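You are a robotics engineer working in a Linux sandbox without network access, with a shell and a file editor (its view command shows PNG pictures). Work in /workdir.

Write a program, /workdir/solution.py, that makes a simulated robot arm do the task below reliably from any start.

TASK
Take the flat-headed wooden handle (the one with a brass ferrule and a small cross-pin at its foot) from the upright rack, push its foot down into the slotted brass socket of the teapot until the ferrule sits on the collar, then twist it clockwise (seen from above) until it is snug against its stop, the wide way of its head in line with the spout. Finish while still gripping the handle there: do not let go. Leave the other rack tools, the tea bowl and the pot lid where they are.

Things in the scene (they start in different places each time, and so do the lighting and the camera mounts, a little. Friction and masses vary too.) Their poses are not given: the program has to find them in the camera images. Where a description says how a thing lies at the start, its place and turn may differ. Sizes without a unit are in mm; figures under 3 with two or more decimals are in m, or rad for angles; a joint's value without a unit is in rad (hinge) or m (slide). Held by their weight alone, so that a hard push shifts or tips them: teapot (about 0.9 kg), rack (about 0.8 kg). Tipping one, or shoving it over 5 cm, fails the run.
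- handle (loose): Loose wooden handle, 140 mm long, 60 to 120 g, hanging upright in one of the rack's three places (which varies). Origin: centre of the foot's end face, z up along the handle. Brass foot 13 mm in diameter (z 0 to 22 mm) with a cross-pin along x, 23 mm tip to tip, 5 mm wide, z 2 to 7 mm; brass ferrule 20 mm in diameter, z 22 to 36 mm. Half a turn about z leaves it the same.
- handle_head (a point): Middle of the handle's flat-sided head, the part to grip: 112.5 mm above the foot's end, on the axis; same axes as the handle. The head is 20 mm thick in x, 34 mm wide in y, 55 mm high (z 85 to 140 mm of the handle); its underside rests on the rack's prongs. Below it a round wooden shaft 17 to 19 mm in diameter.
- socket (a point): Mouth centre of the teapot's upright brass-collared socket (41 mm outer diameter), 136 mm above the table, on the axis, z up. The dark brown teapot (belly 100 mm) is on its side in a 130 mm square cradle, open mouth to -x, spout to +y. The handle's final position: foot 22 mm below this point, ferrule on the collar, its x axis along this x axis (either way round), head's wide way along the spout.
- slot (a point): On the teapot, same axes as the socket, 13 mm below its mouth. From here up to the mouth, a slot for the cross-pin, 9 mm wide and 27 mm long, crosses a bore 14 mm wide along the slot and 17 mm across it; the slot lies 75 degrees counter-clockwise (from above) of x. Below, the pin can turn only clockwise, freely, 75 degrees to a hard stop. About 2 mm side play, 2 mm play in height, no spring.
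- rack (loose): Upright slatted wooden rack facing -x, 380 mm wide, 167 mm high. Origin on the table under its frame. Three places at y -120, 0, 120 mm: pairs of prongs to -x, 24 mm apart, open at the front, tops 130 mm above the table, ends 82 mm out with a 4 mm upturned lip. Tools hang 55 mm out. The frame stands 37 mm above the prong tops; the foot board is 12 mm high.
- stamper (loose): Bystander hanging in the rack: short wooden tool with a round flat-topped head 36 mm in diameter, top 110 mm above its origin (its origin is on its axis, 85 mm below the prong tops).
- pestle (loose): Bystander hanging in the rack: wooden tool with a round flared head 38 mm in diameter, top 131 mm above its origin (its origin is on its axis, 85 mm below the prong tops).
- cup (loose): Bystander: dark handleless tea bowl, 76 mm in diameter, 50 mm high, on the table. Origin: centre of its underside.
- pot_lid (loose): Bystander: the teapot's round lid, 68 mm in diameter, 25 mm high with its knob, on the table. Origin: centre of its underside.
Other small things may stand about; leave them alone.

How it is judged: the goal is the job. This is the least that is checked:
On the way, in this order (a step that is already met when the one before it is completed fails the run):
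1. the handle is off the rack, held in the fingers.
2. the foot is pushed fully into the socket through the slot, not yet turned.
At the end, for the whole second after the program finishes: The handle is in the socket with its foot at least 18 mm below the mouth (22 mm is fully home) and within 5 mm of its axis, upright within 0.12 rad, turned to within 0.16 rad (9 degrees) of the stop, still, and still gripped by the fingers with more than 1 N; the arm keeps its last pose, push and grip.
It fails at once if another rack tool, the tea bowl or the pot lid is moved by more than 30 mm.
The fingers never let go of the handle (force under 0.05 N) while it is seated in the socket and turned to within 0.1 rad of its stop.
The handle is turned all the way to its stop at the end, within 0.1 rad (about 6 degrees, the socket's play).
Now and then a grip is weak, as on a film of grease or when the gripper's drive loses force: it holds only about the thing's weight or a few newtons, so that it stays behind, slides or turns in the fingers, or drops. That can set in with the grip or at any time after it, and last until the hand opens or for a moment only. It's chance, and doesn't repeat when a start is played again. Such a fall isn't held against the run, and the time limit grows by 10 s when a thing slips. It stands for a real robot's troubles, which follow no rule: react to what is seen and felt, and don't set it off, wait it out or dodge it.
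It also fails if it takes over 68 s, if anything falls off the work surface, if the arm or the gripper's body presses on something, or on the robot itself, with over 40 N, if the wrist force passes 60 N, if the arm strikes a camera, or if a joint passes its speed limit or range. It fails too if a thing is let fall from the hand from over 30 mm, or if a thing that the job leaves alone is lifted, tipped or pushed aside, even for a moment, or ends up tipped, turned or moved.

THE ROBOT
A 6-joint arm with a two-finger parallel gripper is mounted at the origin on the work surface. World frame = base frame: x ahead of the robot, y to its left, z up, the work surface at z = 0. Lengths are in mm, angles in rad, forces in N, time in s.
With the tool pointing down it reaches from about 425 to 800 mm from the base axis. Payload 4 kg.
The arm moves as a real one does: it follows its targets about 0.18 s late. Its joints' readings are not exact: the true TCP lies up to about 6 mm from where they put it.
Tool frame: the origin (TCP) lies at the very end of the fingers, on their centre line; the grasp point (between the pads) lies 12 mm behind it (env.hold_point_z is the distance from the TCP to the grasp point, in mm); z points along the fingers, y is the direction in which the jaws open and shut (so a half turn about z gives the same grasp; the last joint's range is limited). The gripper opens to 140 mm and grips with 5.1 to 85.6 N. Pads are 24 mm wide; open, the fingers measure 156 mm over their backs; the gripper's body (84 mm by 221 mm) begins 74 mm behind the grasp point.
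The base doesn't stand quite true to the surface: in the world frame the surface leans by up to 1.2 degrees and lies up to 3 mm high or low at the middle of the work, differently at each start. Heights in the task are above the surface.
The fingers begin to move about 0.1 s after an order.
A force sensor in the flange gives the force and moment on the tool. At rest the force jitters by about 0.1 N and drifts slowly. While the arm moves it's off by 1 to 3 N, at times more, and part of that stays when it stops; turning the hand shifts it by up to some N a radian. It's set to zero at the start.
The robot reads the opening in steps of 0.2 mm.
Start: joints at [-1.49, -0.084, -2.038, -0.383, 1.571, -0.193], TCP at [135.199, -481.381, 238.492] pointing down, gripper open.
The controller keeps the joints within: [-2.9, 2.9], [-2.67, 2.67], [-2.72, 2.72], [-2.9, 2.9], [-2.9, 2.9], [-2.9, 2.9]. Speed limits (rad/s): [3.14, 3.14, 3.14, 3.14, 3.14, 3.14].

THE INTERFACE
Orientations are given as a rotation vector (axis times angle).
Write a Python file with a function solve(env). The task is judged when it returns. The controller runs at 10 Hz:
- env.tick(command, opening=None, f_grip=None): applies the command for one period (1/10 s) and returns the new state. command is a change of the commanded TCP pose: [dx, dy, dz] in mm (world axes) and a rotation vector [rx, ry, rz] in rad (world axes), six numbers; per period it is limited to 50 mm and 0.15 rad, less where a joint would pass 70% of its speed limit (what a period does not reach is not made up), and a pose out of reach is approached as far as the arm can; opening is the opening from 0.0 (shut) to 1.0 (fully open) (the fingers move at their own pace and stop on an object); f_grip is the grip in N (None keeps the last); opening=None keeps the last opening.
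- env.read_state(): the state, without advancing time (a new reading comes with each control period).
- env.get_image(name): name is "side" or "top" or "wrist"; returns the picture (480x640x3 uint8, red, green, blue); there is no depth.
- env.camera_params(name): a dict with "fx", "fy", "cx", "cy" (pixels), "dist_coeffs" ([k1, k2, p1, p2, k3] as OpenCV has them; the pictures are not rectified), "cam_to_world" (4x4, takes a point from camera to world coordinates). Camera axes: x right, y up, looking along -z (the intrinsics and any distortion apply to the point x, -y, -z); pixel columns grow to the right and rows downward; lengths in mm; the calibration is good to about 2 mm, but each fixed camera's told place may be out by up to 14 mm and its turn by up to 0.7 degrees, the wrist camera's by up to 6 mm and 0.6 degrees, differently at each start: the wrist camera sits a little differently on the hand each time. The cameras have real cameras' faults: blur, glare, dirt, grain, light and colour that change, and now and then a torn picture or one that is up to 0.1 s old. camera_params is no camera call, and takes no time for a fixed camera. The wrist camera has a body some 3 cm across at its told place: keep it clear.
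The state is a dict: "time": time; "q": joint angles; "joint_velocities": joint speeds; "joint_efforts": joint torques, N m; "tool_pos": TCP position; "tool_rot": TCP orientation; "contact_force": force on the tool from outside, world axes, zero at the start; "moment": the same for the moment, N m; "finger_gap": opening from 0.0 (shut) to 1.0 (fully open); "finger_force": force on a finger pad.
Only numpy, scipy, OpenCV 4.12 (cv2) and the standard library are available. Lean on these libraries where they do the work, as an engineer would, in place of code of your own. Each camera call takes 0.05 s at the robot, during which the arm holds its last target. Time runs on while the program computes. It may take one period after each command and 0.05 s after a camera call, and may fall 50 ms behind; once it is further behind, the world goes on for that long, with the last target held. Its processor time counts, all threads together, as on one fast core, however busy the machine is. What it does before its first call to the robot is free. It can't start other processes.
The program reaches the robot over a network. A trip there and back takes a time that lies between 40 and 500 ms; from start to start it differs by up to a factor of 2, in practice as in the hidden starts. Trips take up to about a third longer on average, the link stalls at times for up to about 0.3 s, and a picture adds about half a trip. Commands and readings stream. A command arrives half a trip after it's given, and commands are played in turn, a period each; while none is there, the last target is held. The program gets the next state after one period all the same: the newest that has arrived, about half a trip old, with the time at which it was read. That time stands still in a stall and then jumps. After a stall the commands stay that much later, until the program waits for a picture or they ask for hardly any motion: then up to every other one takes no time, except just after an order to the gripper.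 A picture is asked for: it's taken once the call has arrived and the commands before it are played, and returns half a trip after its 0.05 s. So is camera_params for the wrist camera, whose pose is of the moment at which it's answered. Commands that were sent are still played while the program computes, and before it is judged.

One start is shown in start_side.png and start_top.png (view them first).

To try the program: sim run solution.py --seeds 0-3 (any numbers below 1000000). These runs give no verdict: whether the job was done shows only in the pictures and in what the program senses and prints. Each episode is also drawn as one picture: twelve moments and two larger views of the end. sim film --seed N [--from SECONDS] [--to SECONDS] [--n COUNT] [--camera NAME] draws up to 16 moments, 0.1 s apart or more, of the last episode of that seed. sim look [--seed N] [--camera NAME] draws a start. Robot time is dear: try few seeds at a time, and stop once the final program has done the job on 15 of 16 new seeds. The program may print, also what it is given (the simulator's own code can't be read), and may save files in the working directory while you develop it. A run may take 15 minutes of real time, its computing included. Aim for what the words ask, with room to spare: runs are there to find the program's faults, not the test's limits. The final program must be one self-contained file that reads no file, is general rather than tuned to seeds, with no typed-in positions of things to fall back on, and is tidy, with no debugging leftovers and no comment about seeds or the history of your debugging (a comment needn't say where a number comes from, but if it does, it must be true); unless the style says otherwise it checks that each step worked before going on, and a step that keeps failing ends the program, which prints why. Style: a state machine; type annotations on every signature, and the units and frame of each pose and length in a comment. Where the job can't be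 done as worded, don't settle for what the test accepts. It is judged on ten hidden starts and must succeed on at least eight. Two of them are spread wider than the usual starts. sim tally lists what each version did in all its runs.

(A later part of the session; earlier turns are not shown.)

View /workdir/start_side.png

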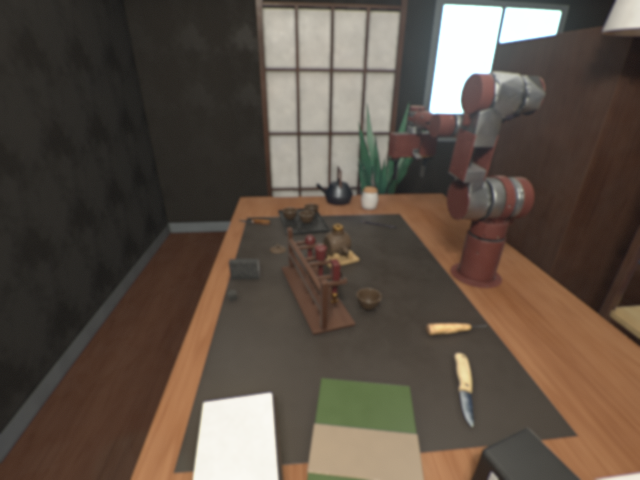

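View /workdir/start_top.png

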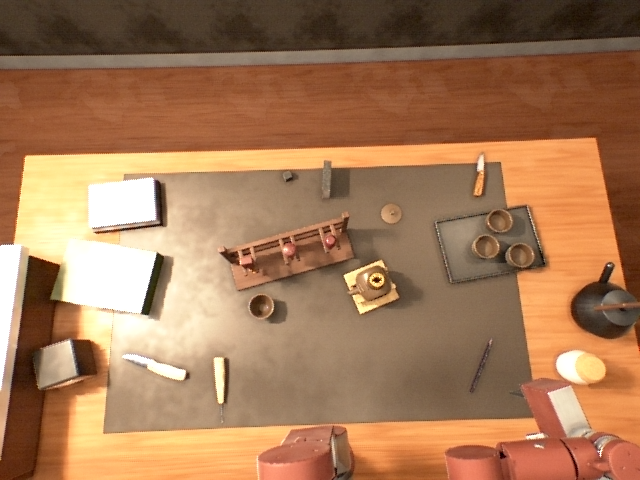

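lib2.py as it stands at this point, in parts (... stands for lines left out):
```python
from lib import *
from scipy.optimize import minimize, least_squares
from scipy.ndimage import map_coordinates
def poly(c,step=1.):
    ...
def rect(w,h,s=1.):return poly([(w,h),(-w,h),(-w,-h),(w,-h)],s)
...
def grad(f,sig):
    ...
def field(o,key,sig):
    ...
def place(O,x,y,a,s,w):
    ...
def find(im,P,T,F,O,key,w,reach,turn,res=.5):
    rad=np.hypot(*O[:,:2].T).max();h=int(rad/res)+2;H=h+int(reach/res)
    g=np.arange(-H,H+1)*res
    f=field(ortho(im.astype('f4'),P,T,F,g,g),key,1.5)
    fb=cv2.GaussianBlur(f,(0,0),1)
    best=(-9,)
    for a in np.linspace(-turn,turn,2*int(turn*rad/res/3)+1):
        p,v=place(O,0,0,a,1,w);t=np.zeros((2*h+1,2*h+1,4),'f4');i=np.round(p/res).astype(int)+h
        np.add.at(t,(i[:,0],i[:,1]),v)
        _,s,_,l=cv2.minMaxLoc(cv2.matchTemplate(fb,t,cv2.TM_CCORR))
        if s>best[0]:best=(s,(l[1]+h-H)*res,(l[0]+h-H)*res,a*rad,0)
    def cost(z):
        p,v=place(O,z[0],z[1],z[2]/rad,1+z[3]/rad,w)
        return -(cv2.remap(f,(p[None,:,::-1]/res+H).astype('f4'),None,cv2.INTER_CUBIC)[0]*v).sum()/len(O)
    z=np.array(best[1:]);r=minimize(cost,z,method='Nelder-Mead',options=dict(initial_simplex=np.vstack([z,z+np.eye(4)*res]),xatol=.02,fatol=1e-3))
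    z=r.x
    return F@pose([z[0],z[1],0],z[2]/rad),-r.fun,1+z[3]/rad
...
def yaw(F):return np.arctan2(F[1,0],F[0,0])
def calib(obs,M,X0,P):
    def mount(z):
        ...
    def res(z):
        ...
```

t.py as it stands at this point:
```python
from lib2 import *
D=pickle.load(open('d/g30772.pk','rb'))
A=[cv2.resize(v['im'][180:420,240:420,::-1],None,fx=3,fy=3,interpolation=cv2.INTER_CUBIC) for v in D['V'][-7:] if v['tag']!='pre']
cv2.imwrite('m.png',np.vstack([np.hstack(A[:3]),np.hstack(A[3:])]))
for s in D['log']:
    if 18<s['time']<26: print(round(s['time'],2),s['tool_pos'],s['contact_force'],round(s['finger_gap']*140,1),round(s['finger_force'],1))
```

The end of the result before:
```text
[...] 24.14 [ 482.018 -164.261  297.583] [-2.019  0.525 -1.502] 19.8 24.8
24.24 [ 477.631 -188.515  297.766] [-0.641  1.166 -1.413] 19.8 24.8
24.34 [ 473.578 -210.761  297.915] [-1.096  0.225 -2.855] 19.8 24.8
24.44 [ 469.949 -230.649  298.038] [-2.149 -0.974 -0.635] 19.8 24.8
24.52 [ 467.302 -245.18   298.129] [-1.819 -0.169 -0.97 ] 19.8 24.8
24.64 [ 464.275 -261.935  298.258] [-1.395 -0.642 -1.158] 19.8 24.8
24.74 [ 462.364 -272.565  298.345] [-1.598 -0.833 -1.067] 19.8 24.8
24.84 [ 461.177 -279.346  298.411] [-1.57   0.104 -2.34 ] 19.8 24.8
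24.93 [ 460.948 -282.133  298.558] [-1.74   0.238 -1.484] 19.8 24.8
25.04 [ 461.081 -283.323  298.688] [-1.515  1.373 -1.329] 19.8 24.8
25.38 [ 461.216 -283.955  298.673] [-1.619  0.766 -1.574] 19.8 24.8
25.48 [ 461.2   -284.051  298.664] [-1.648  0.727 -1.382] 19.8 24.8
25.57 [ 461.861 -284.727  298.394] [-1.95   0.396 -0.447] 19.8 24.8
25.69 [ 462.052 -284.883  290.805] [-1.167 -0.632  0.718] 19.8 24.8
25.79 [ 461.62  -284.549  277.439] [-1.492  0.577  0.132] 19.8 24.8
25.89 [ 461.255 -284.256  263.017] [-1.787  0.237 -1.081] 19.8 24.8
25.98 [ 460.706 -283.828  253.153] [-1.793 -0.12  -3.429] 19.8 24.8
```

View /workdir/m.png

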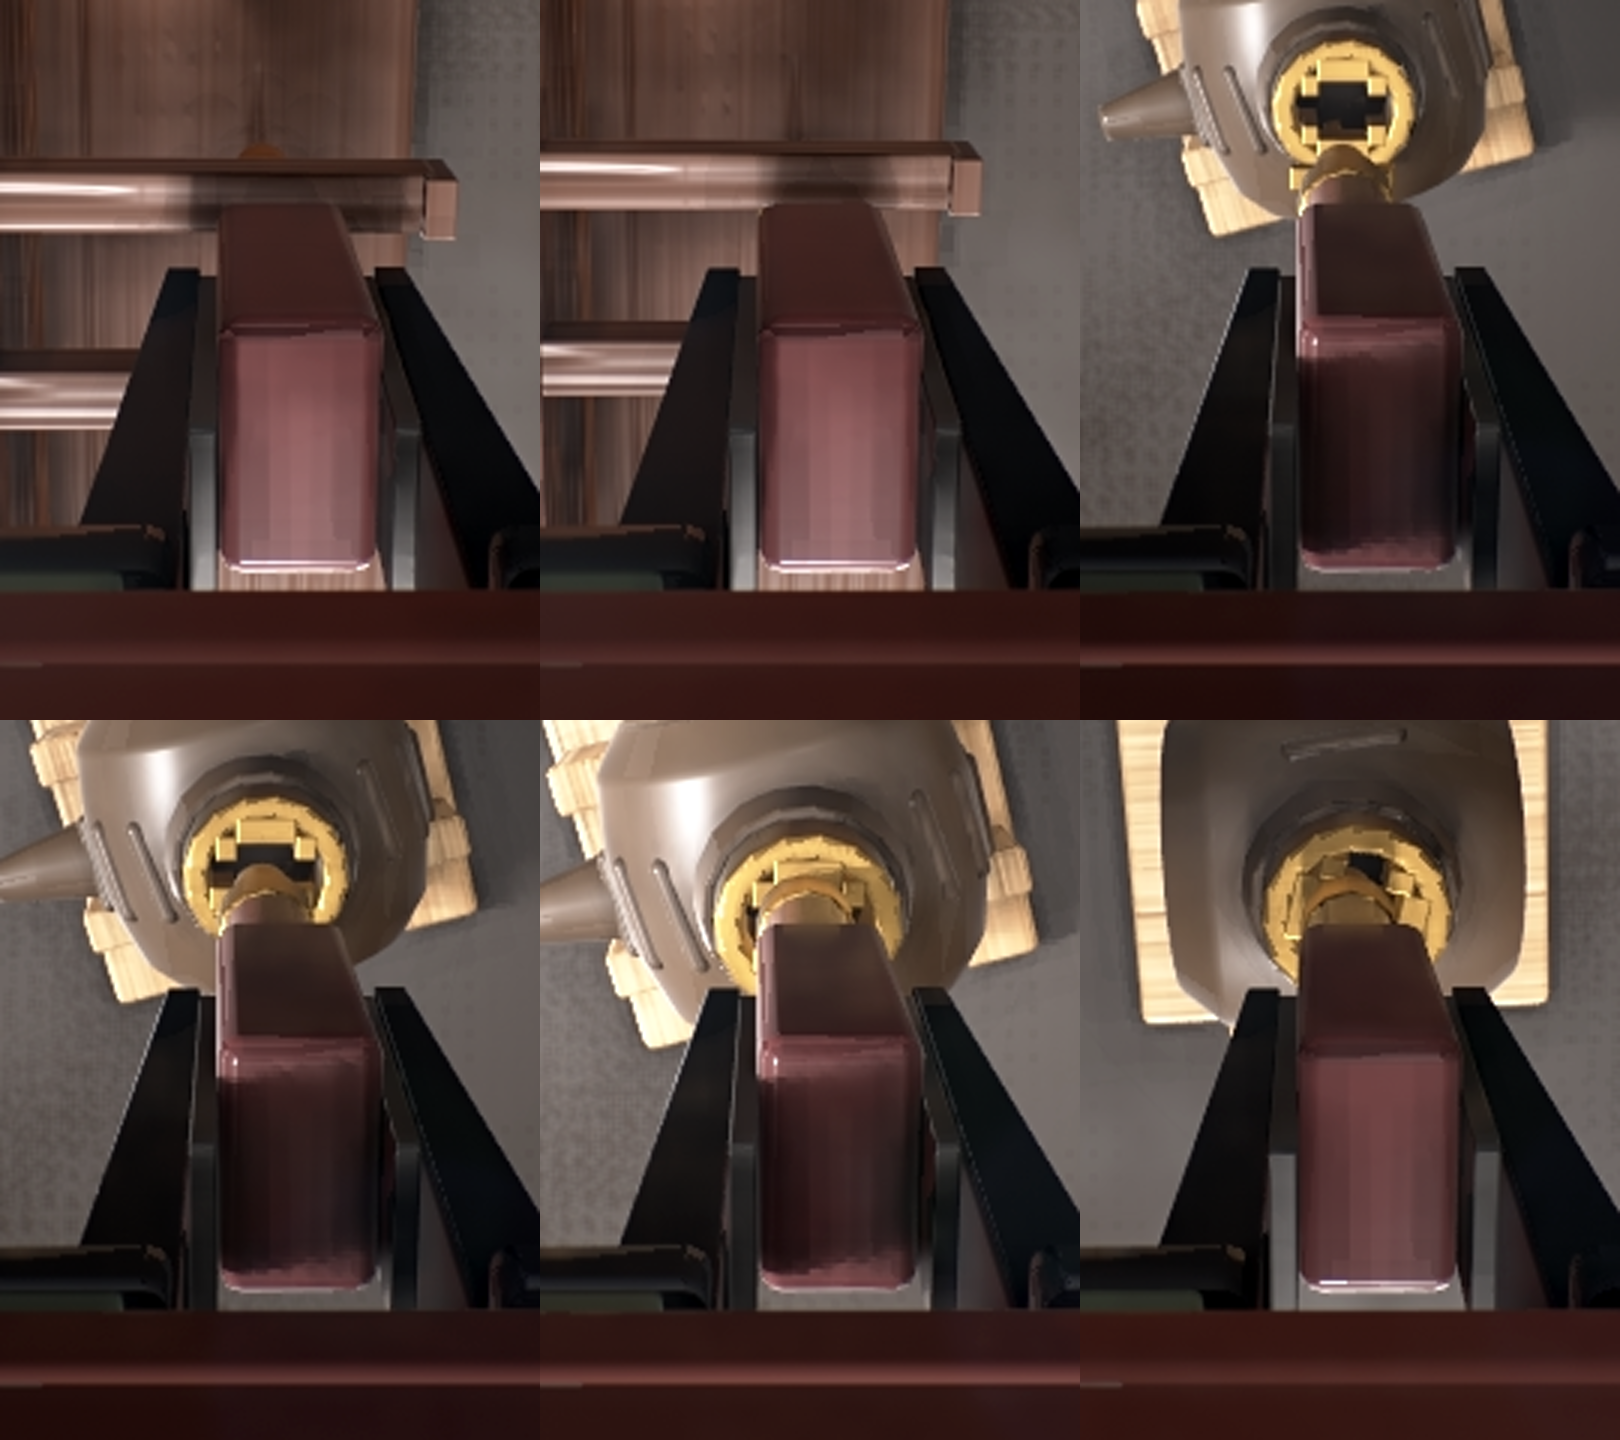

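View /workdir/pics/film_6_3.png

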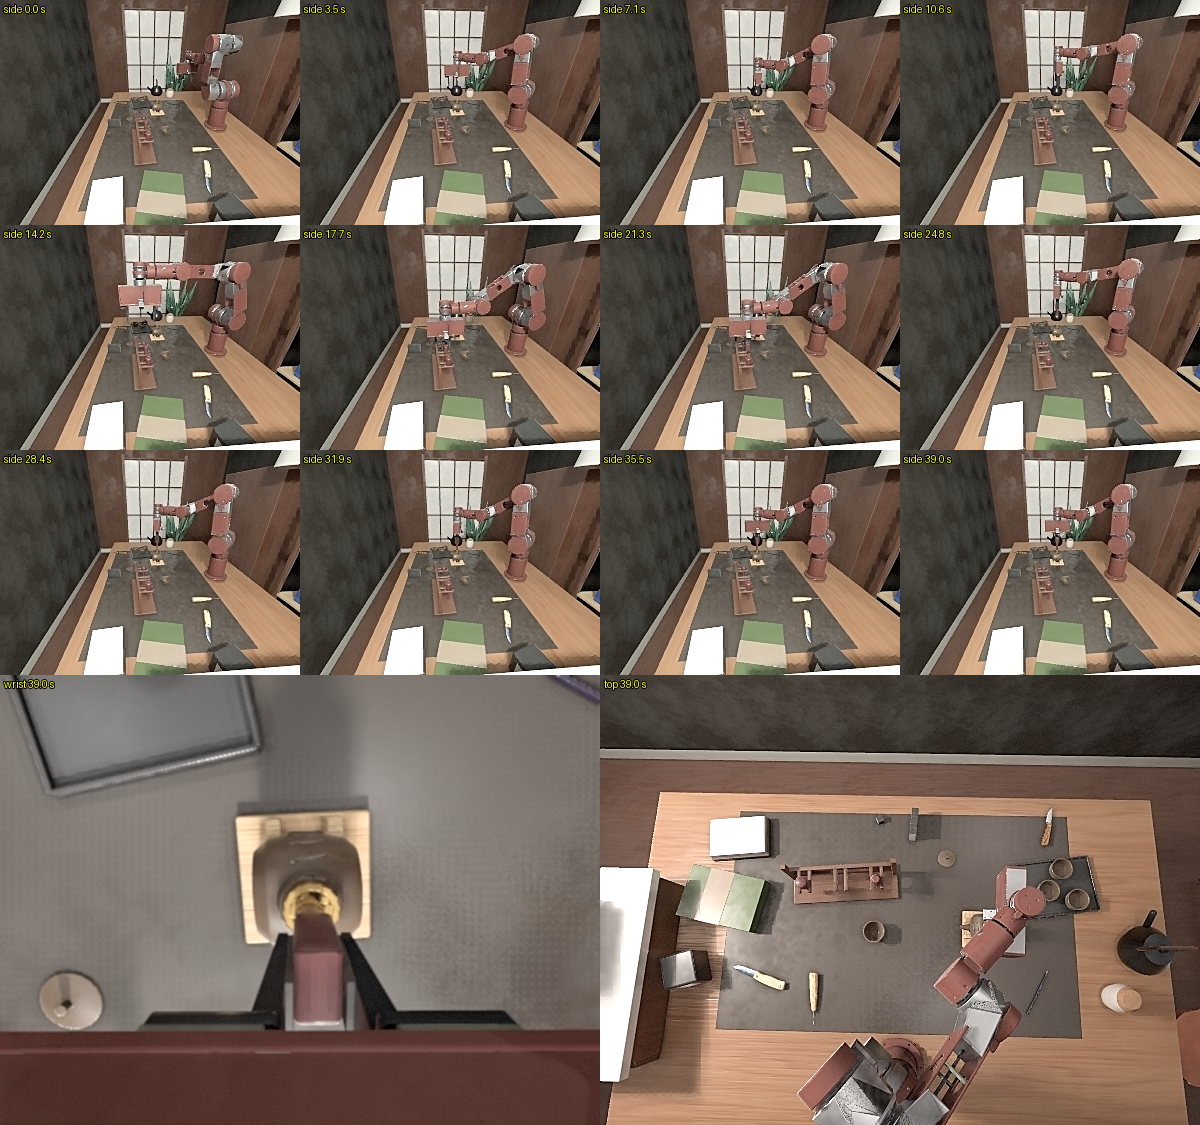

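```bash
cd /workdir; cat > solution.py <<'E'
"""Take the flat-headed handle from the rack, seat it in the teapot's socket and twist it home.

The top camera gives the rough places of the rack and the teapot. The wrist camera, whose mount
is first calibrated on the socket, gives the exact ones and the handle's pose in the fingers.
The force sensor finds the seat and the stop.

Lengths are in mm, angles in rad, forces in N and moments in N m. A pose is a 4x4 matrix that
takes points from a thing's own frame to the world frame, unless its comment names another frame.
"""
from __future__ import annotations

from collections import Counter
from dataclasses import dataclass
from enum import Enum, auto
from typing import Any, Callable

import cv2
import numpy as np
from scipy.optimize import OptimizeResult, least_squares, minimize
from scipy.spatial.transform import Rotation

Array = np.ndarray
State = dict[str, Any]
Tint = tuple[float, float, float]

# Sizes of the things, mm.
SOCKET_Z = 136.0            # socket's mouth above the table
SEAT_DEPTH = 22.0           # foot below the mouth when home
BOARD_Z = 12.0              # top of the rack's foot board, and about that of the cradle's base
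HEAD_TOP = 139.0            # rim of the head's top face above the foot's end
HANGING_FOOT_Z = 45.0       # foot's end above the table while the handle hangs in the rack
PLACES = ((-24.0, -120.0), (-24.0, 0.0), (-24.0, 120.0))  # tools' x, y from the board's middle
HEAD_THICKNESS = 20.0
FULL_OPENING = 140.0
SLOT_TURN = np.radians(75)  # rad, from the stop counter-clockwise to the slot

# Grasp and motion.
GRASP_Z = 101.0             # mm, TCP above the foot's end, handle frame
APPROACH_GAP = 44.0         # mm between the pads on the way to the head
GRIP = 30.0                 # N
CALIBRATION_Z = 205.0       # mm, TCP above the table for close views of the socket
TRAVEL_Z = 300.0            # mm, TCP above the table; a held foot clears everything
LIFT = 14.0                 # mm, clears the prongs' lips
TOUCH_FORCE = 4.0           # N
STOP_MOMENT = 0.07          # N m, well under what turns the teapot on the table
MAX_SLIDE = 5.0             # mm that the head may slide in the fingers before it is gripped anew
BODY_ROW = 372              # px, wrist picture: the gripper's body hides the rows below
# Aim offsets for successive tries at the slot: mm, x and y of the slot's frame.
SEARCH = ((0, 0), (0, 0), (0, 2.5), (0, -2.5), (2.5, 0), (-2.5, 0))
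MAX_FAILURES = 5            # of any one step

# Weights on log(red, green, blue) that make a material stand out in any light.
LACQUER: Tint = (1, -2, 1)
RED_WOOD: Tint = (1, -1, 0)
PALE: Tint = (1, 1, -1)
YELLOW: Tint = (1, 1, -2)


# ---------------------------------------------------------------- geometry

def pose(position: Any, yaw: float = 0.0) -> Array:
    """Upright pose at a position (mm), turned about z (rad)."""
    result = np.eye(4)
    result[:3, :3] = Rotation.from_euler("z", yaw).as_matrix()
    result[:3, 3] = position
    return result


def pointing_down(position: Any, yaw: float) -> Array:
    """Tool pose (world) with the TCP at a position (mm) and the tool's x axis at a yaw (rad)."""
    return pose(position, yaw) @ np.diag([1.0, -1.0, -1.0, 1.0])


def yaw_of(frame: Array) -> float:
    """Heading (rad) of a pose's x axis."""
    return float(np.arctan2(frame[1, 0], frame[0, 0]))


def transform(frame: Array, points: Any) -> Array:
    """Points (mm) taken from a pose's own frame to its parent frame."""
    return np.asarray(points) @ frame[:3, :3].T + frame[:3, 3]


def tool_pose(state: State) -> Array:
    """Tool pose (world) as the joints read it."""
    result = pose(state["tool_pos"])
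    result[:3, :3] = Rotation.from_rotvec(state["tool_rot"]).as_matrix()
    return result


def held_pose(shift: Any = (0, 0, 0), tilt: float = 0.0) -> Array:
    """Handle's pose in the tool frame: the planned grasp, shifted (mm, tool frame) and tilted
    (rad) about the jaws' axis through the TCP."""
    slip = pose(shift)
    slip[:3, :3] = Rotation.from_euler("y", tilt).as_matrix()
    return slip @ pointing_down((0, 0, GRASP_Z), -np.pi / 2)


def jaws_across(frame: Array) -> float:
    """Tool yaw (rad) that closes the jaws along a pose's x axis, clear of the last joint's limit."""
    yaw = yaw_of(frame) - np.pi / 2
    bearing = np.arctan2(frame[1, 3], frame[0, 3])
    return yaw + np.pi if bearing - yaw > 2.65 else yaw


# ---------------------------------------------------------------- outlines
# An outline has one row per edge point: x, y (mm) and the unit normal into the material.

def polygon(corners: Any, spacing: float = 1.0) -> Array:
    """Outline of a counter-clockwise polygon; corners and spacing in mm."""
    corners = np.asarray(corners, float)
    rows = []
    for start, edge in zip(corners, np.roll(corners, -1, axis=0) - corners):
        length = np.linalg.norm(edge)
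        count = max(int(length / spacing), 1)
        rows += [[*(start + edge * (i + 0.5) / count), -edge[1] / length, edge[0] / length]
                 for i in range(count)]
    return np.array(rows)


def rectangle(size_x: float, size_y: float, spacing: float = 1.0) -> Array:
    """Outline of a centred rectangle; sizes and spacing in mm."""
    return polygon(np.array([(1, 1), (-1, 1), (-1, -1), (1, -1)]) * (size_x / 2, size_y / 2), spacing)


def arc(radius: float, count: int, start: float = 0.0, stop: float = 2 * np.pi) -> Array:
    """Outline of part of a disc's rim; radius in mm, start and stop in rad."""
    angles = start + (stop - start) * (np.arange(count) + 0.5) / count
    outward = np.c_[np.cos(angles), np.sin(angles)]
    return np.c_[radius * outward, -outward]


def collar_outline() -> Array:
    """The brass face of the socket, x along the slot: its rim and the cross-shaped opening."""
    quarter = np.array([(13.5, 4.5), (7.0, 4.5), (7.0, 8.5)])  # mm
    half = np.vstack([quarter, (quarter * (-1, 1))[::-1]])
    return np.vstack([arc(19.8, 120), polygon(np.vstack([half, -half])[::-1])])


def raised(outline: Array, z: float) -> Array:
    """An outline at a height (mm), as pairs of 3D points: the edge and 1 mm into the material."""
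    edge = np.c_[outline[:, :2], np.full(len(outline), z)]
    return np.stack([edge, edge + np.c_[outline[:, 2:], np.zeros(len(outline))]])


COLLAR = collar_outline()
CRADLE = rectangle(130, 130, 3)
BOARD = rectangle(130, 380, 3)
FLAT_HEAD = rectangle(HEAD_THICKNESS, 34)
ROUND_HEAD = arc(18.5, 110)

# Edges of the held handle that the wrist camera sees, from the handle's -y side (handle frame).
HEAD_RIM = rectangle(HEAD_THICKNESS, 34, 3)
HEAD_NEAR = HEAD_RIM[HEAD_RIM[:, 3] > 0.5]
HELD_HEAD = np.hstack([raised(HEAD_RIM, HEAD_TOP), raised(HEAD_NEAR, 86)])
HELD_FOOT = np.hstack([
    raised(arc(6.5, 12, -2.6, -0.54), 0.5),                           # foot's end
    raised(arc(10, 4, -2.9, -2.2), 22), raised(arc(10, 4, -0.94, -0.24), 22),  # ferrule's underside
    raised(arc(10, 10, -2.5, -0.64) * (1, 1, -1, -1), 36),            # ferrule's top
    raised(np.array([(-10, -2.5, 0, 1), (10, -2.5, 0, 1), (-11.5, -1, 1, 0), (11.5, -1, -1, 0)]), 3),
])


# ---------------------------------------------------------------- vision

@dataclass
class View:
    """A picture and what is needed to project into it."""
    image: Array
    lens: dict[str, Any]
    carrier: Array  # pose (world) of what carries the camera: the tool, or the world itself
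    mount: Array    # camera's pose in the carrier's frame

    def project(self, points: Array) -> Array:
        """Pixels (column, row) of points (mm, world)."""
        seen = transform(np.linalg.inv(self.carrier @ self.mount), points)
        ray = seen[..., :2] / seen[..., 2:] * (-1, 1)
        ray *= 1 + self.lens["dist_coeffs"][0] * (ray ** 2).sum(-1, keepdims=True)
        return ray * (self.lens["fx"], self.lens["fy"]) + (self.lens["cx"], self.lens["cy"])

    def rectify(self, plane: Array, xs: Array, ys: Array) -> Array:
        """The picture on a pose's x-y plane, one row for each x and one column for each y (mm)."""
        x, y = np.meshgrid(xs, ys, indexing="ij")
        pixels = self.project(transform(plane, np.dstack([x, y, np.zeros_like(x)])))
        return cv2.remap(self.image.astype(np.float32), pixels.astype(np.float32), None,
                         cv2.INTER_LINEAR, borderMode=cv2.BORDER_REPLICATE)


@dataclass
class Match:
    frame: Array  # pose found
    score: float  # 0 (no likeness) to 1


def tinted(image: Array, tint: Tint) -> Array:
    """How much each pixel looks like a material."""
    return np.log(image.astype(np.float32) + 10) @ np.float32(tint)


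def edge_field(image: Array, tint: Tint, blur: float) -> Array:
    """Four channels of edge evidence along (row, column): the direction in which the tint rises,
    and the doubled direction of brightness edges, whose sign depends on the light."""
    def direction(channel: Array) -> Array:
        slope = np.dstack(np.gradient(cv2.GaussianBlur(channel, (0, 0), blur)))
        size = np.linalg.norm(slope, axis=2, keepdims=True)
        return slope / np.hypot(size, np.percentile(size, 90) + 1e-6)

    down, right = cv2.split(direction(tinted(image, (1, 1, 1))))
    return np.dstack([direction(tinted(image, tint)), down ** 2 - right ** 2, 2 * down * right])


def edge_pattern(normals: Array, tint_share: float) -> Array:
    """What edge_field holds on ideal edges with these unit normals (row, column)."""
    down, right = normals[..., :1], normals[..., 1:]
    doubled = np.concatenate([down ** 2 - right ** 2, 2 * down * right], axis=-1)
    return np.concatenate([tint_share * normals, (1 - tint_share) * doubled], axis=-1)


def polish(cost: Callable[[Array], float], start: Array, step: float) -> OptimizeResult:
    """Local minimum of a cost whose arguments are all in mm."""
    simplex = np.vstack([start, start + step * np.eye(len(start))])
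    return minimize(cost, start, method="Nelder-Mead",
                    options={"initial_simplex": simplex, "xatol": 0.02, "fatol": 1e-3})


def find_outline(view: View, guess: Array, outline: Array, tint: Tint, tint_share: float,
                 reach: float, turn: float, cell: float = 0.5) -> Match:
    """Find a flat outline within reach (mm) and turn (rad) of a guessed pose (world), in that
    pose's plane, sampled in cells (mm)."""
    radius = np.linalg.norm(outline[:, :2], axis=1).max()
    inner = int(radius / cell) + 2
    outer = inner + int(reach / cell)
    grid = np.arange(-outer, outer + 1) * cell
    field = edge_field(view.rectify(guess, grid, grid), tint, 1.5)
    wide_field = cv2.GaussianBlur(field, (0, 0), 1)

    def turned(angle: float) -> tuple[Array, Array]:
        spin = np.array([[np.cos(angle), np.sin(angle)], [-np.sin(angle), np.cos(angle)]])
        return outline[:, :2] @ spin, edge_pattern(outline[:, 2:] @ spin, tint_share)

    def best_at(angle: float) -> tuple[float, ...]:
        points, pattern = turned(angle)
        template = np.zeros((2 * inner + 1, 2 * inner + 1, 4), np.float32)
        np.add.at(template, tuple(np.round(points / cell).astype(int).T + inner), pattern)
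        _, peak, _, (column, row) = cv2.minMaxLoc(cv2.matchTemplate(wide_field, template, cv2.TM_CCORR))
        return peak, grid[row + inner], grid[column + inner], angle * radius, 0.0

    def cost(fit: Array) -> float:  # fit: x, y, and the rim's turn and growth, all in mm
        points, pattern = turned(fit[2] / radius)
        cells = (points * (1 + fit[3] / radius) + fit[:2]) / cell + outer
        found = cv2.remap(field, cells[None, :, ::-1].astype(np.float32), None, cv2.INTER_CUBIC)
        return -(found[0] * pattern).sum() / len(outline)

    angles = np.linspace(-turn, turn, 2 * int(turn * radius / cell / 3) + 1)
    result = polish(cost, np.array(max(map(best_at, angles))[1:]), cell)
    x, y, rim_turn, _ = result.x
    return Match(guess @ pose((x, y, 0), rim_turn / radius), -result.fun)


def board_shape(x: Array, y: Array) -> Array:
    """+1 on the rack's foot board and -1 on the table round it; x, y in mm from its middle."""
    outside = np.maximum(abs(x) - 65, abs(y) - 190)
    return np.select([outside < 0, outside < 30], [1, -1])


def cradle_shape(x: Array, y: Array) -> Array:
    """+1 on the pale cradle, -1 on the teapot and the table; x, y in mm from its middle."""
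    outside, radius = np.maximum(abs(x), abs(y)) - 65, np.hypot(x - 10, y)
    return np.select([radius < 35, radius < 45, radius < 60, outside < 0, outside < 20], [0, -1, 0, 1, -1])


def find_on_table(view: View, shape: Callable[[Array, Array], Array], radius: float, tint: Tint) -> Match:
    """Rough pose (world) of a shape, no wider than a radius (mm), anywhere the arm can reach in
    front of it, by masked normalised correlation."""
    cell = 5.0  # mm
    xs, ys = np.arange(250, 920, cell), np.arange(-600, 600, cell)  # mm, world
    picture = cv2.GaussianBlur(view.rectify(pose((0, 0, BOARD_Z)), xs, ys), (0, 0), 0.7)
    likeness = tinted(picture, tint)
    distance = np.hypot(xs[:, None], ys)
    reachable = ((distance > 350) & (distance < 820)).astype(np.uint8)
    span = np.arange(-int(radius / cell), int(radius / cell) + 1) * cell
    x, y = np.meshgrid(span, span, indexing="ij")
    matches = []
    for yaw in np.radians(np.arange(-44, 45, 4)):
        template = shape(x * np.cos(yaw) + y * np.sin(yaw), y * np.cos(yaw) - x * np.sin(yaw))
        mask = (template != 0).astype(np.float32)
        template = ((template - template.sum() / mask.sum()) * mask).astype(np.float32)
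        spread = cv2.filter2D(likeness ** 2, -1, mask) - cv2.filter2D(likeness, -1, mask) ** 2 / mask.sum()
        scale = np.sqrt((np.maximum(spread, 0) + 1e-4 * mask.sum()) * (template ** 2).sum())
        _, peak, _, (column, row) = cv2.minMaxLoc(cv2.filter2D(likeness, -1, template) / scale, reachable)
        matches.append(Match(pose((xs[row], ys[column], BOARD_Z), yaw), peak))
    return max(matches, key=lambda match: match.score)


def calibrate_mount(sightings: list[tuple[View, Array]], mount: Array) -> tuple[Array, Array, float]:
    """Fit the socket's mouth (mm, world) and the wrist camera's mount (tool frame) to views and
    the mouths found in them. Also returns the worst misfit (px)."""
    def corrected(fit: Array) -> Array:
        result = pose(mount[:3, 3] + fit[3:6])
        result[:3, :3] = Rotation.from_rotvec(fit[6:]).as_matrix() @ mount[:3, :3]
        return result

    def misfits(fit: Array) -> Array:
        return np.concatenate([View(view.image, view.lens, view.carrier, corrected(fit)).project(fit[:3])
                               - view.project(mouth) for view, mouth in sightings])

    def residuals(fit: Array) -> Array:  # each over its expected spread
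        return np.r_[misfits(fit) / 0.3, fit[3:6] / 3, fit[6:] / 0.006, (fit[2] - SOCKET_Z) / 6]

    fit = least_squares(residuals, np.r_[sightings[-1][1], np.zeros(6)], x_scale="jac").x
    return fit[:3], corrected(fit), float(abs(misfits(fit)).max())


def triangulate(sightings: list[tuple[View, Array]]) -> tuple[Array, float]:
    """The point (mm, world) that lies on the sight lines to these points, and the worst misfit (px)."""
    result = least_squares(lambda point: np.concatenate(
        [view.project(point) - view.project(seen) for view, seen in sightings]), sightings[-1][1])
    return result.x, float(abs(result.fun).max())


class HandPicture:
    """Scores poses of the handle in the tool frame against a wrist picture."""
    LEFT, RIGHT, TOP = 250, 420, 100  # px, the strip in which a held handle can appear

    def __init__(self, view: View) -> None:
        self.view = View(view.image, view.lens, np.eye(4), view.mount)
        strip = view.image[self.TOP:BODY_ROW, self.LEFT:self.RIGHT]
        self.head_field = edge_field(strip, LACQUER, 1.0)
        self.foot_field = edge_field(strip, YELLOW, 1.0)

    def score(self, field: Array, edges: Array, held: Array, shifts: Array) -> Array:
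        """Evidence for edges (handle frame) of a handle at a pose plus each shift (mm, tool frame)."""
        edge, inside = self.view.project(transform(held, edges)[:, None] + shifts[:, None])
        normals = (inside - edge)[..., ::-1] / np.linalg.norm(inside - edge, axis=-1, keepdims=True)
        found = cv2.remap(field, (edge - (self.LEFT, self.TOP)).astype(np.float32), None, cv2.INTER_LINEAR)
        return (found * edge_pattern(normals, 0.6)).sum(-1).mean(-1)

    def slide(self, held: Array) -> tuple[float, float]:
        """How far (mm) the head has slid out along the fingers from a pose (tool frame), and the score."""
        shifts = np.outer(np.arange(-32, 32, 0.25), (0, 0, 1))
        scores = self.score(self.head_field, HELD_HEAD, held, shifts)
        return float(shifts[scores.argmax(), 2]), float(scores.max())

    def locate(self) -> Match:
        """The handle's pose in the tool frame; its foot must be in plain view."""
        def scores(tilt: float, shifts: Array) -> Array:
            held = held_pose(tilt=tilt)
            return (self.score(self.head_field, HELD_HEAD, held, shifts)
                    + self.score(self.foot_field, HELD_FOOT, held, shifts)) / 2

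        def cost(fit: Array) -> float:  # fit: the shift, and the foot's swing by the tilt, all in mm
            return -scores(fit[3] / GRASP_Z, fit[None, :3])[0]

        shifts = np.mgrid[-6:6.1:1, 0:1, -24:33:2].reshape(3, -1).T
        starts = []
        for swing in np.arange(-30.0, 30.1):
            values = scores(swing / GRASP_Z, shifts)
            starts.append((values.max(), *shifts[values.argmax()], swing))
        result = min((polish(cost, np.array(start[1:]), 0.5) for start in sorted(starts)[-3:]),
                     key=lambda candidate: candidate.fun)
        return Match(held_pose(result.x[:3], result.x[3] / GRASP_Z), -result.fun)


# ---------------------------------------------------------------- robot

class Arm:
    """Moves the tool to poses (world), works the gripper and takes wrist pictures."""

    def __init__(self, env: Any) -> None:
        self.env = env
        self.lens = env.camera_params("wrist")
        self.state: State = env.read_state()
        self.target = tool_pose(self.state)  # commanded tool pose, world
        self.mount = np.linalg.inv(self.target) @ self.lens["cam_to_world"]  # camera, tool frame

    @property
    def gap(self) -> float:
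        """Distance between the pads, mm."""
        return self.state["finger_gap"] * FULL_OPENING

    @property
    def holds_head(self) -> bool:
        return abs(self.gap - HEAD_THICKNESS) < 4

    @property
    def grips_firmly(self) -> bool:
        return self.holds_head and self.state["finger_force"] > GRIP / 2

    def step_to(self, goal: Array) -> None:
        """Command a nearby tool pose (world) for one period."""
        turn = Rotation.from_matrix(goal[:3, :3] @ self.target[:3, :3].T).as_rotvec()
        self.state = self.env.tick(np.r_[goal[:3, 3] - self.target[:3, 3], turn])
        self.target = goal

    def hold(self, periods: int) -> Array:
        """Keep the target; returns the mean force and moment (world) of the last three periods."""
        loads = []
        for _ in range(periods):
            self.step_to(self.target)
            loads.append(np.r_[self.state["contact_force"], self.state["moment"]])
        return np.mean(loads[-3:], axis=0)

    def move(self, goal: Array, speed: float = 35.0, stop: Callable[[], bool] = lambda: False) -> bool:
        """Go smoothly to a tool pose (world) at up to speed (mm a period); False if stopped on the way."""
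        def coordinates(frame: Array) -> Array:
            upright = Rotation.from_matrix(frame[:3, :3] * (1, -1, -1))
            return np.r_[frame[:3, 3], upright.as_euler("ZYX")]

        start = coordinates(self.target)
        change = coordinates(goal) - start
        periods = 1.5 * max(np.linalg.norm(change[:3]) / speed, np.linalg.norm(change[3:]) / 0.14, 3)
        for u in np.linspace(0, 1, int(np.ceil(periods)) + 1)[1:]:
            now = start + change * u * u * (3 - 2 * u)
            waypoint = pose(now[:3])
            waypoint[:3, :3] = Rotation.from_euler("ZYX", now[3:]).as_matrix() * (1, -1, -1)
            self.step_to(waypoint)
            if stop():
                return False
        return True

    def move_by(self, offset: Any, speed: float = 35.0) -> None:
        """Shift the target by an offset (mm, world)."""
        self.move(pose(offset) @ self.target, speed)

    def rise_to(self, z: float) -> None:
        """Go straight up to a TCP height (mm, world), unless the tool is about there already."""
        if self.target[2, 3] < z - 10:
            self.move_by((0, 0, z - self.target[2, 3]))

    def open(self, gap: float, periods: int = 1) -> None:
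        """Order a gap (mm) between the pads and give it some periods."""
        for _ in range(periods):
            self.state = self.env.tick(np.zeros(6), gap / FULL_OPENING)

    def close(self) -> bool:
        """Shut the fingers; True once they grip something as thick as the head."""
        firm = 0
        for _ in range(15):
            self.state = self.env.tick(np.zeros(6), 0.0, GRIP)
            firm = firm + 1 if self.grips_firmly else 0
            if firm == 2:
                return True
        return False

    def look(self, realign: bool = False) -> View:
        """A wrist picture with the arm at rest. With realign, which needs the tool free of
        contact, the target is also matched to where the arm has really come to."""
        self.hold(7 if realign else 4)
        for _ in range(3):
            image = self.env.get_image("wrist")
            self.state = self.env.read_state()
            if abs(self.state["joint_velocities"]).max() < 0.015:
                break
            self.hold(2)
        if realign:
            self.target = tool_pose(self.state)
        return View(image, self.lens, tool_pose(self.state), self.mount)


# ---------------------------------------------------------------- the job

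class Step(Enum):
    SURVEY = auto()
    MEASURE_SOCKET = auto()
    PICK_OUT_HANDLE = auto()
    MEASURE_HANDLE = auto()
    GRASP = auto()
    WITHDRAW = auto()
    AIM = auto()
    INSERT = auto()
    REGRIP = auto()
    TWIST = auto()
    UNTWIST = auto()
    DONE = auto()


class StepFailed(Exception):
    """A step's check failed; the job goes on with another step, if there is one to go on with."""

    def __init__(self, reason: str, resume: Step | None) -> None:
        super().__init__(reason)
        self.resume = resume


class Job:
    """The state machine: each step does its work, checks it and returns the next step."""

    def __init__(self, env: Any) -> None:
        self.env = env
        self.arm = Arm(env)
        self.told_mount = self.arm.mount  # wrist camera, tool frame
        self.board = np.eye(4)   # world: middle of the top of the rack's foot board, rack's axes
        self.mouth = np.eye(4)   # world: socket's mouth, x along the slot
        self.head = np.eye(4)    # world: middle of the hanging head's top, handle's axes
        self.held = held_pose()  # tool frame: the handle
        self.unloaded = 0.0      # N, world z: force reading with the held handle touching nothing
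        self.misses = 0

    def run(self) -> None:
        actions = {
            Step.SURVEY: self.survey, Step.MEASURE_SOCKET: self.measure_socket,
            Step.PICK_OUT_HANDLE: self.pick_out_handle, Step.MEASURE_HANDLE: self.measure_handle,
            Step.GRASP: self.grasp, Step.WITHDRAW: self.withdraw, Step.AIM: self.aim,
            Step.INSERT: self.insert, Step.REGRIP: self.regrip, Step.TWIST: self.twist,
            Step.UNTWIST: self.untwist,
        }
        failures: Counter[Step] = Counter()
        step = Step.SURVEY
        while step is not Step.DONE:
            try:
                step = actions[step]()
            except StepFailed as failure:
                failures[step] += 1
                self.report(f"{step.name} failed: {failure}")
                if failure.resume is None or failures[step] >= MAX_FAILURES:
                    self.report("giving up")
                    return
                step = failure.resume
        self.report("done: the handle is held against its stop")

    def report(self, message: str) -> None:
        print(f"{self.arm.state['time']:5.1f} s  {message}")

    def survey(self) -> Step:
        """Find the rack and the teapot roughly with the top camera."""
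        lens = self.env.camera_params("top")
        view = View(self.env.get_image("top"), lens, np.eye(4), lens["cam_to_world"])
        board = find_on_table(view, board_shape, 240, RED_WOOD)
        cradle = find_on_table(view, cradle_shape, 125, (1, 1, 0))
        if min(board.score, cradle.score) < 0.35:
            raise StepFailed("the rack or the teapot is not in the top picture", Step.SURVEY)
        self.board = board.frame
        self.mouth = cradle.frame @ pose((0, 0, SOCKET_Z - BOARD_Z), SLOT_TURN)
        return Step.MEASURE_SOCKET

    def measure_socket(self) -> Step:
        """View the socket from several sides, to find both it and the wrist camera's mount."""
        arm = self.arm
        arm.mount = self.told_mount
        bearing = np.arctan2(self.mouth[1, 3], self.mouth[0, 3])
        sightings, yaws = [], []
        # Stations: TCP short of the socket along the tool's x (mm), its height (mm), its turn (rad).
        for short, z, turn in ((130, TRAVEL_Z, 1.4), (0, CALIBRATION_Z, 1.4),
                               (0, CALIBRATION_Z, 0.0), (0, CALIBRATION_Z, -1.4)):
            arm.move(pointing_down((*self.mouth[:2, 3], z), bearing + turn) @ pose((-short, 0, 0)))
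            view = arm.look(realign=not sightings)
            collar = find_outline(view, self.mouth, COLLAR, PALE, 1.0, 18 if sightings else 45, 0.25)
            if collar.score < 0.35:
                view = arm.look()
                collar = find_outline(view, self.mouth, COLLAR, PALE, 1.0, 60, 0.4)
            if collar.score < 0.35:
                raise StepFailed("the socket is not where the teapot seemed to be", Step.SURVEY)
            self.mouth = collar.frame
            sightings.append((view, collar.frame[:3, 3]))
            yaws.append(yaw_of(collar.frame))
        position, mount, misfit = calibrate_mount(sightings, self.told_mount)
        if misfit > 2:
            raise StepFailed(f"the views of the socket disagree by {misfit:.1f} px", Step.MEASURE_SOCKET)
        self.mouth, arm.mount = pose(position, np.median(yaws)), mount
        return Step.PICK_OUT_HANDLE

    def pick_out_handle(self) -> Step:
        """View the whole rack and tell the flat head from the round ones."""
        arm = self.arm
        above = transform(self.board, (-10, 0, 340))
        arm.move(pointing_down(above, jaws_across(self.board)) @ pose((-25, 0, 0)))
        view = arm.look()
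        board = find_outline(view, self.board, BOARD, RED_WOOD, 0.6, 45, 0.14, cell=2.0)
        if board.score < 0.25:
            raise StepFailed("the rack is not in the wrist picture", Step.PICK_OUT_HANDLE)
        candidates = []
        for x, y in PLACES:
            place = board.frame @ pose((x, y, HANGING_FOOT_Z + HEAD_TOP - BOARD_Z))
            flat = find_outline(view, place, FLAT_HEAD, LACQUER, 0.5, 16, 0.55)
            rounded = find_outline(view, place @ pose((0, 0, -20)), ROUND_HEAD, LACQUER, 0.5, 16, 0)
            candidates.append((flat.score - rounded.score, flat.frame))
        flatness, head = max(candidates, key=lambda candidate: candidate[0])
        if flatness < 0.03:
            raise StepFailed("no flat head is to be seen in the rack", Step.PICK_OUT_HANDLE)
        self.board, self.head = board.frame, head
        return Step.MEASURE_HANDLE

    def measure_handle(self) -> Step:
        """Triangulate the head's top from two close views."""
        arm = self.arm
        yaw = jaws_across(self.head)
        sightings, yaws = [], []
        head = self.head
        arm.open(APPROACH_GAP + 30)
        for short in (100, 0):  # mm, TCP short of the head along the tool's x
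            arm.move(pointing_down(head[:3, 3] + (0, 0, 40), yaw) @ pose((-short, 0, 0)))
            view = arm.look(realign=not short)
            top = find_outline(view, head, FLAT_HEAD, LACQUER, 0.5, 12, 0.25)
            if top.score < 0.3:
                raise StepFailed("the flat head is not where it seemed to be", Step.PICK_OUT_HANDLE)
            head = top.frame
            sightings.append((view, head[:3, 3]))
            yaws.append(yaw_of(head))
        position, misfit = triangulate(sightings)
        if misfit > 2.5 or abs(position[2] - HANGING_FOOT_Z - HEAD_TOP) > 20:
            raise StepFailed("the views of the head disagree", Step.MEASURE_HANDLE)
        self.head = pose(position, np.mean(yaws))
        return Step.GRASP

    def grasp(self) -> Step:
        """Grip the head's flat sides, lift it just off the prongs and see that it came along."""
        arm = self.arm
        above = pointing_down(self.head[:3, 3] + (0, 0, 40), jaws_across(self.head))
        around = above @ pose((0, 0, 40 + HEAD_TOP - GRASP_Z))
        arm.open(APPROACH_GAP)
        arm.move(pose((0, 0, -25)) @ above)
        free = arm.state["contact_force"][2]
        if not arm.move(around, 10, stop=lambda: arm.state["contact_force"][2] - free > 10):
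            trouble = "the fingers struck something"
        elif not arm.close():
            trouble = f"no firm grip on the head (gap {arm.gap:.0f} mm)"
        else:
            arm.move_by((0, 0, LIFT))
            slide, _ = HandPicture(arm.look()).slide(held_pose())
            if arm.grips_firmly and slide < MAX_SLIDE:
                return Step.WITHDRAW
            trouble = f"the grip is weak (slid {slide:.0f} mm)"
            arm.move(around)
        arm.open(APPROACH_GAP, 5)
        arm.move(above)
        raise StepFailed(trouble, Step.MEASURE_HANDLE)

    def withdraw(self) -> Step:
        """Draw the handle out between the prongs and raise it over the other tools."""
        self.arm.move_by(self.board[:3, :3] @ (-45, 0, 14), 10)
        self.arm.move_by((0, 0, self.head[2, 3] + 115 - self.arm.target[2, 3]), 25)
        self.check_held()
        return Step.AIM

    def check_held(self) -> None:
        if not self.arm.holds_head:
            raise StepFailed("the handle has dropped out of the fingers", None)

    def tool_for_foot(self, offset: Any) -> Array:
        """Tool pose (world) that holds the handle upright, pin along the slot, with its foot at
        an offset (mm) in the mouth's frame."""
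        return self.mouth @ pose(offset) @ np.linalg.inv(self.held)

    def aim(self) -> Step:
        """Measure the foot and the socket in one picture, then bring the foot over the slot."""
        arm = self.arm
        arm.move(self.tool_for_foot((0, 70, 62)))  # from here the foot is seen against the table
        view = arm.look(realign=True)
        self.check_held()
        handle = HandPicture(view).locate()
        collar = find_outline(view, self.mouth, COLLAR, PALE, 1.0, 25, 0.25)
        if handle.score < 0.25 or collar.score < 0.35:
            raise StepFailed("the foot or the socket is not clearly seen", Step.AIM)
        self.held, self.mouth = handle.frame, collar.frame
        x, y = SEARCH[self.misses % len(SEARCH)]
        arm.move(self.tool_for_foot((x, y, 35)))
        arm.move(self.tool_for_foot((x, y, 8)))
        self.unloaded = arm.hold(4)[2]
        return Step.INSERT

    def insert(self) -> Step:
        """Push the foot down until it meets something, and see that this is its seat."""
        arm = self.arm
        floor = self.tool_for_foot((0, 0, -SEAT_DEPTH - 8))[2, 3]  # mm, world
        while arm.target[2, 3] > floor:
            arm.step_to(pose((0, 0, -0.8)) @ arm.target)
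            if arm.state["contact_force"][2] - self.unloaded > TOUCH_FORCE:
                # The arm is springy: a target just under the contact leaves a light push.
                arm.step_to(pose((0, 0, arm.state["tool_pos"][2] - 1.5 - arm.target[2, 3])) @ arm.target)
                break
        view = arm.look()
        if not arm.holds_head:
            raise StepFailed("the handle has slipped out of the fingers", Step.REGRIP)
        slide, _ = HandPicture(view).slide(self.held)
        self.held = pose((0, 0, slide)) @ self.held
        depth = self.mouth[2, 3] - (view.carrier @ self.held)[2, 3]  # mm, foot under the mouth
        pushing = arm.state["contact_force"][2] - self.unloaded > TOUCH_FORCE / 2
        if not pushing and abs(slide) < 2 and arm.grips_firmly:
            raise StepFailed(f"nothing is felt at a depth of {depth:.0f} mm", Step.INSERT)
        if depth < SEAT_DEPTH / 2:
            self.misses += 1
            arm.move_by((0, 0, depth + 40), 10)
            raise StepFailed("the foot has missed the slot", Step.AIM)
        askew = np.linalg.norm(self.held[:3, 3] - held_pose()[:3, 3]) > 2 * MAX_SLIDE
        if abs(slide) > 2 or askew or not arm.grips_firmly:
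            raise StepFailed("the handle has moved in the fingers or the grip is weak", Step.REGRIP)
        if depth < SEAT_DEPTH - 6:
            raise StepFailed(f"the foot sticks at a depth of {depth:.0f} mm", Step.REGRIP)
        return Step.TWIST

    def regrip(self) -> Step:
        """Take a fresh grip on the handle while it stands, unturned, in the socket."""
        arm = self.arm
        arm.open(APPROACH_GAP, 5)
        self.held = held_pose()
        arm.move(self.tool_for_foot((0, 0, -SEAT_DEPTH)))
        self.unloaded = arm.hold(5)[2]
        if not arm.close():
            raise StepFailed("no firm grip on a handle in the socket", Step.REGRIP)
        slide, _ = HandPicture(arm.look()).slide(self.held)
        self.held = held_pose((0, 0, slide))
        return Step.INSERT

    def turned_target(self, angle: float) -> Array:
        """The tool's target (world) turned counter-clockwise (rad) about the socket's axis."""
        return self.mouth @ pose((0, 0, 0), angle) @ np.linalg.inv(self.mouth) @ self.arm.target

    def turn_left(self) -> float:
        """Clockwise turn (rad) from the tool's target to where the stop is expected."""
        return yaw_of(self.arm.target @ self.held) - (yaw_of(self.mouth) - SLOT_TURN)

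    def twist(self) -> Step:
        """Turn clockwise, briskly and then creeping, until the stop is felt."""
        arm = self.arm
        free = arm.hold(3)[5]

        def resisted(moment: float) -> bool:
            return arm.state["moment"][2] - free > moment

        arm.move(self.turned_target(0.12 - self.turn_left()), stop=lambda: resisted(2 * STOP_MOMENT))
        while not resisted(STOP_MOMENT) and self.turn_left() > -0.2:
            arm.step_to(self.turned_target(-0.008))
        view = arm.look()
        guess = self.mouth @ pose((0, 0, BOARD_Z - SOCKET_Z), -SLOT_TURN)
        cradle = find_outline(view, guess, CRADLE, PALE, 1.0, 20, 0.5, cell=1.0)
        if cradle.score > 0.3:
            self.mouth = cradle.frame @ pose((0, 0, SOCKET_Z - BOARD_Z), SLOT_TURN)
        if not arm.grips_firmly:
            raise StepFailed("the grip has gone weak", Step.UNTWIST)
        if self.turn_left() > 0.15:
            raise StepFailed("the handle jams short of its stop", Step.UNTWIST)
        if self.turn_left() > 0.06 or arm.hold(3)[5] - free < STOP_MOMENT / 2:
            raise StepFailed("the stop is not felt where it should be", Step.UNTWIST)
        return Step.DONE

    def untwist(self) -> Step:
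        """Turn back to the slot, where the handle may be let go."""
        self.arm.move(self.turned_target(SLOT_TURN - self.turn_left()))
        self.arm.hold(4)
        return Step.REGRIP


def solve(env: Any) -> None:
    Job(env).run()
E
cat > harness.py <<'E'

# ======== dev harness
import pickle as _pk, sys as _sys
np.set_printoptions(precision=2,suppress=True,linewidth=160)
class _Rec:
    def __init__(s,e): s.e=e;s.log=[];s.V=[];s.hold_point_z=e.hold_point_z;s.cp={};s.hook=None
    def tick(s,c,opening=None,f_grip=None):
        if s.hook: opening,f_grip=s.hook(s,opening,f_grip)
        r=s.e.tick(c,opening,f_grip);s.log.append(dict(r,step=_cur[0]));return r
    def read_state(s): return s.e.read_state()
    def camera_params(s,n): s.cp[n]=s.e.camera_params(n);return s.cp[n]
    def get_image(s,n):
        im=s.e.get_image(n);s.V.append(dict(n=n,im=im,s=s.e.read_state(),step=_cur[0],mount=_job[0].arm.mount.copy()));return im
_cur=[''];_job=[None];_line=[]
def _wrap(name,fmt,cls=None):
    f=getattr(cls,name) if cls else globals()[name]
    def g(*a,**k):
        r=f(*a,**k);_line.append(fmt(r,a));return r
    setattr(cls,name,g) if cls else globals().__setitem__(name,g)
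_wrap('find_outline',lambda r,a:f"{r.score:.2f}"+(f"{(np.linalg.inv(a[1])@r.frame)[:2,3]}" if _cur[0] in('aim','twist') else ''))
_wrap('find_on_table',lambda r,a:f"{r.score:.2f}{r.frame[:2,3]}{np.degrees(yaw_of(r.frame)):.0f}")
_wrap('calibrate_mount',lambda r,a:f"S{r[0]} mis{r[2]:.2f}")
_wrap('triangulate',lambda r,a:f"H{r[0]} mis{r[1]:.2f}")
_wrap('slide',lambda r,a:f"slide{r[0]:.1f}({r[1]:.2f})",HandPicture)
_wrap('locate',lambda r,a:f"foot{r.frame[:3,3]} tilt{np.degrees(-r.frame[0,2]):.1f}({r.score:.2f})",HandPicture)
def _step(n):
    f=getattr(Job,n)
    def g(s):
        _cur[0]=n;_line.clear()
        try: return f(s)
        finally:
            st=s.arm.state;x=''
            if n in('insert','twist'):
                d=np.linalg.inv(s.mouth)@tool_pose(st)@s.held
                x=f"foot@{d[:3,3]} yaw{np.degrees(yaw_of(d)):.1f} Fz{st['contact_force'][2]-s.unloaded:.1f} Mz{st['moment'][2]:.2f} ff{st['finger_force']:.1f}"
            print(f"[{st['time']:.1f}] {n}",*_line,x)
    setattr(Job,n,g)
for _s in Step:
    if _s is not Step.DONE:_step(_s.name.lower())
def solve(env):
    e=_Rec(env);j=Job(e);_job[0]=j
    if 'FAULT' in globals(): e.hook=FAULT
    try: j.run()
    finally:
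        k=f"{int(e.cp['top']['cam_to_world'][0][3]*100)}";print('key',k)
        w=[(round(l['time'],1),l['step'],round(l['finger_force'],1),round(l['finger_gap']*140,1)) for l in e.log if l['step'] in('withdraw','aim','insert','twist') and l['finger_force']<20]
        if w:print('weak',w[:6],len(w))
        _pk.dump(dict(V=e.V,log=e.log,cp=e.cp,mouth=j.mouth,held=j.held,board=j.board,head=j.head),open(f'r/{k}.pk','wb'))
E
mkdir -p r; cat > t.py <<'E'
from solution import *
import pickle,time
np.set_printoptions(precision=2,suppress=True)
D=pickle.load(open('d/g30772.pk','rb'))
for v in D['V'][-6:]:
    hp=HandPicture(View(v['im'],v['P'],np.eye(4),D['N']))
    print(v['tag'],hp.slide(held_pose()))
    if v['tag'] in('over','hover'):
        t=time.process_time();m=hp.locate();print(m,time.process_time()-t)
    if v['tag']=='over':
        im=cv2.resize(v['im'][...,::-1],None,fx=5,fy=5,interpolation=cv2.INTER_CUBIC)
        for p in hp.view.project(transform(m.frame,np.vstack([HELD_HEAD[0],HELD_FOOT[0]]))):cv2.circle(im,tuple((p*5+2).round().astype(int)),2,(0,255,0),-1)
        cv2.imwrite('m.png',im[1000:1950,1300:2100])
E
python3 t.py
```

View /workdir/m.png

```text
grip (1.25, 0.5210741580562971)
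lift (1.25, 0.5396127342458918)
over (0.75, 0.4031896266657912)
Match(frame=array([[  0.  ,  -0.97,  -0.24,  24.54],
       [ -1.  ,  -0.  ,   0.  ,  -0.06],
       [ -0.  ,   0.24,  -0.97, 106.4 ],
       [  0.  ,   0.  ,   0.  ,   1.  ]]), score=np.float64(0.4531146672926282)) 1.886449228
hover (0.75, 0.39863080762288783)
Match(frame=array([[  0.  ,  -1.  ,  -0.01,  -2.78],
       [ -1.  ,  -0.  ,   0.  ,   0.04],
       [ -0.  ,   0.01,  -1.  , 108.87],
       [  0.  ,   0.  ,   0.  ,   1.  ]]), score=np.float64(0.44953972697293837)) 1.4325176209999997
in (0.75, 0.42281366368669515)
end (1.5, 0.5083562233941844)
```

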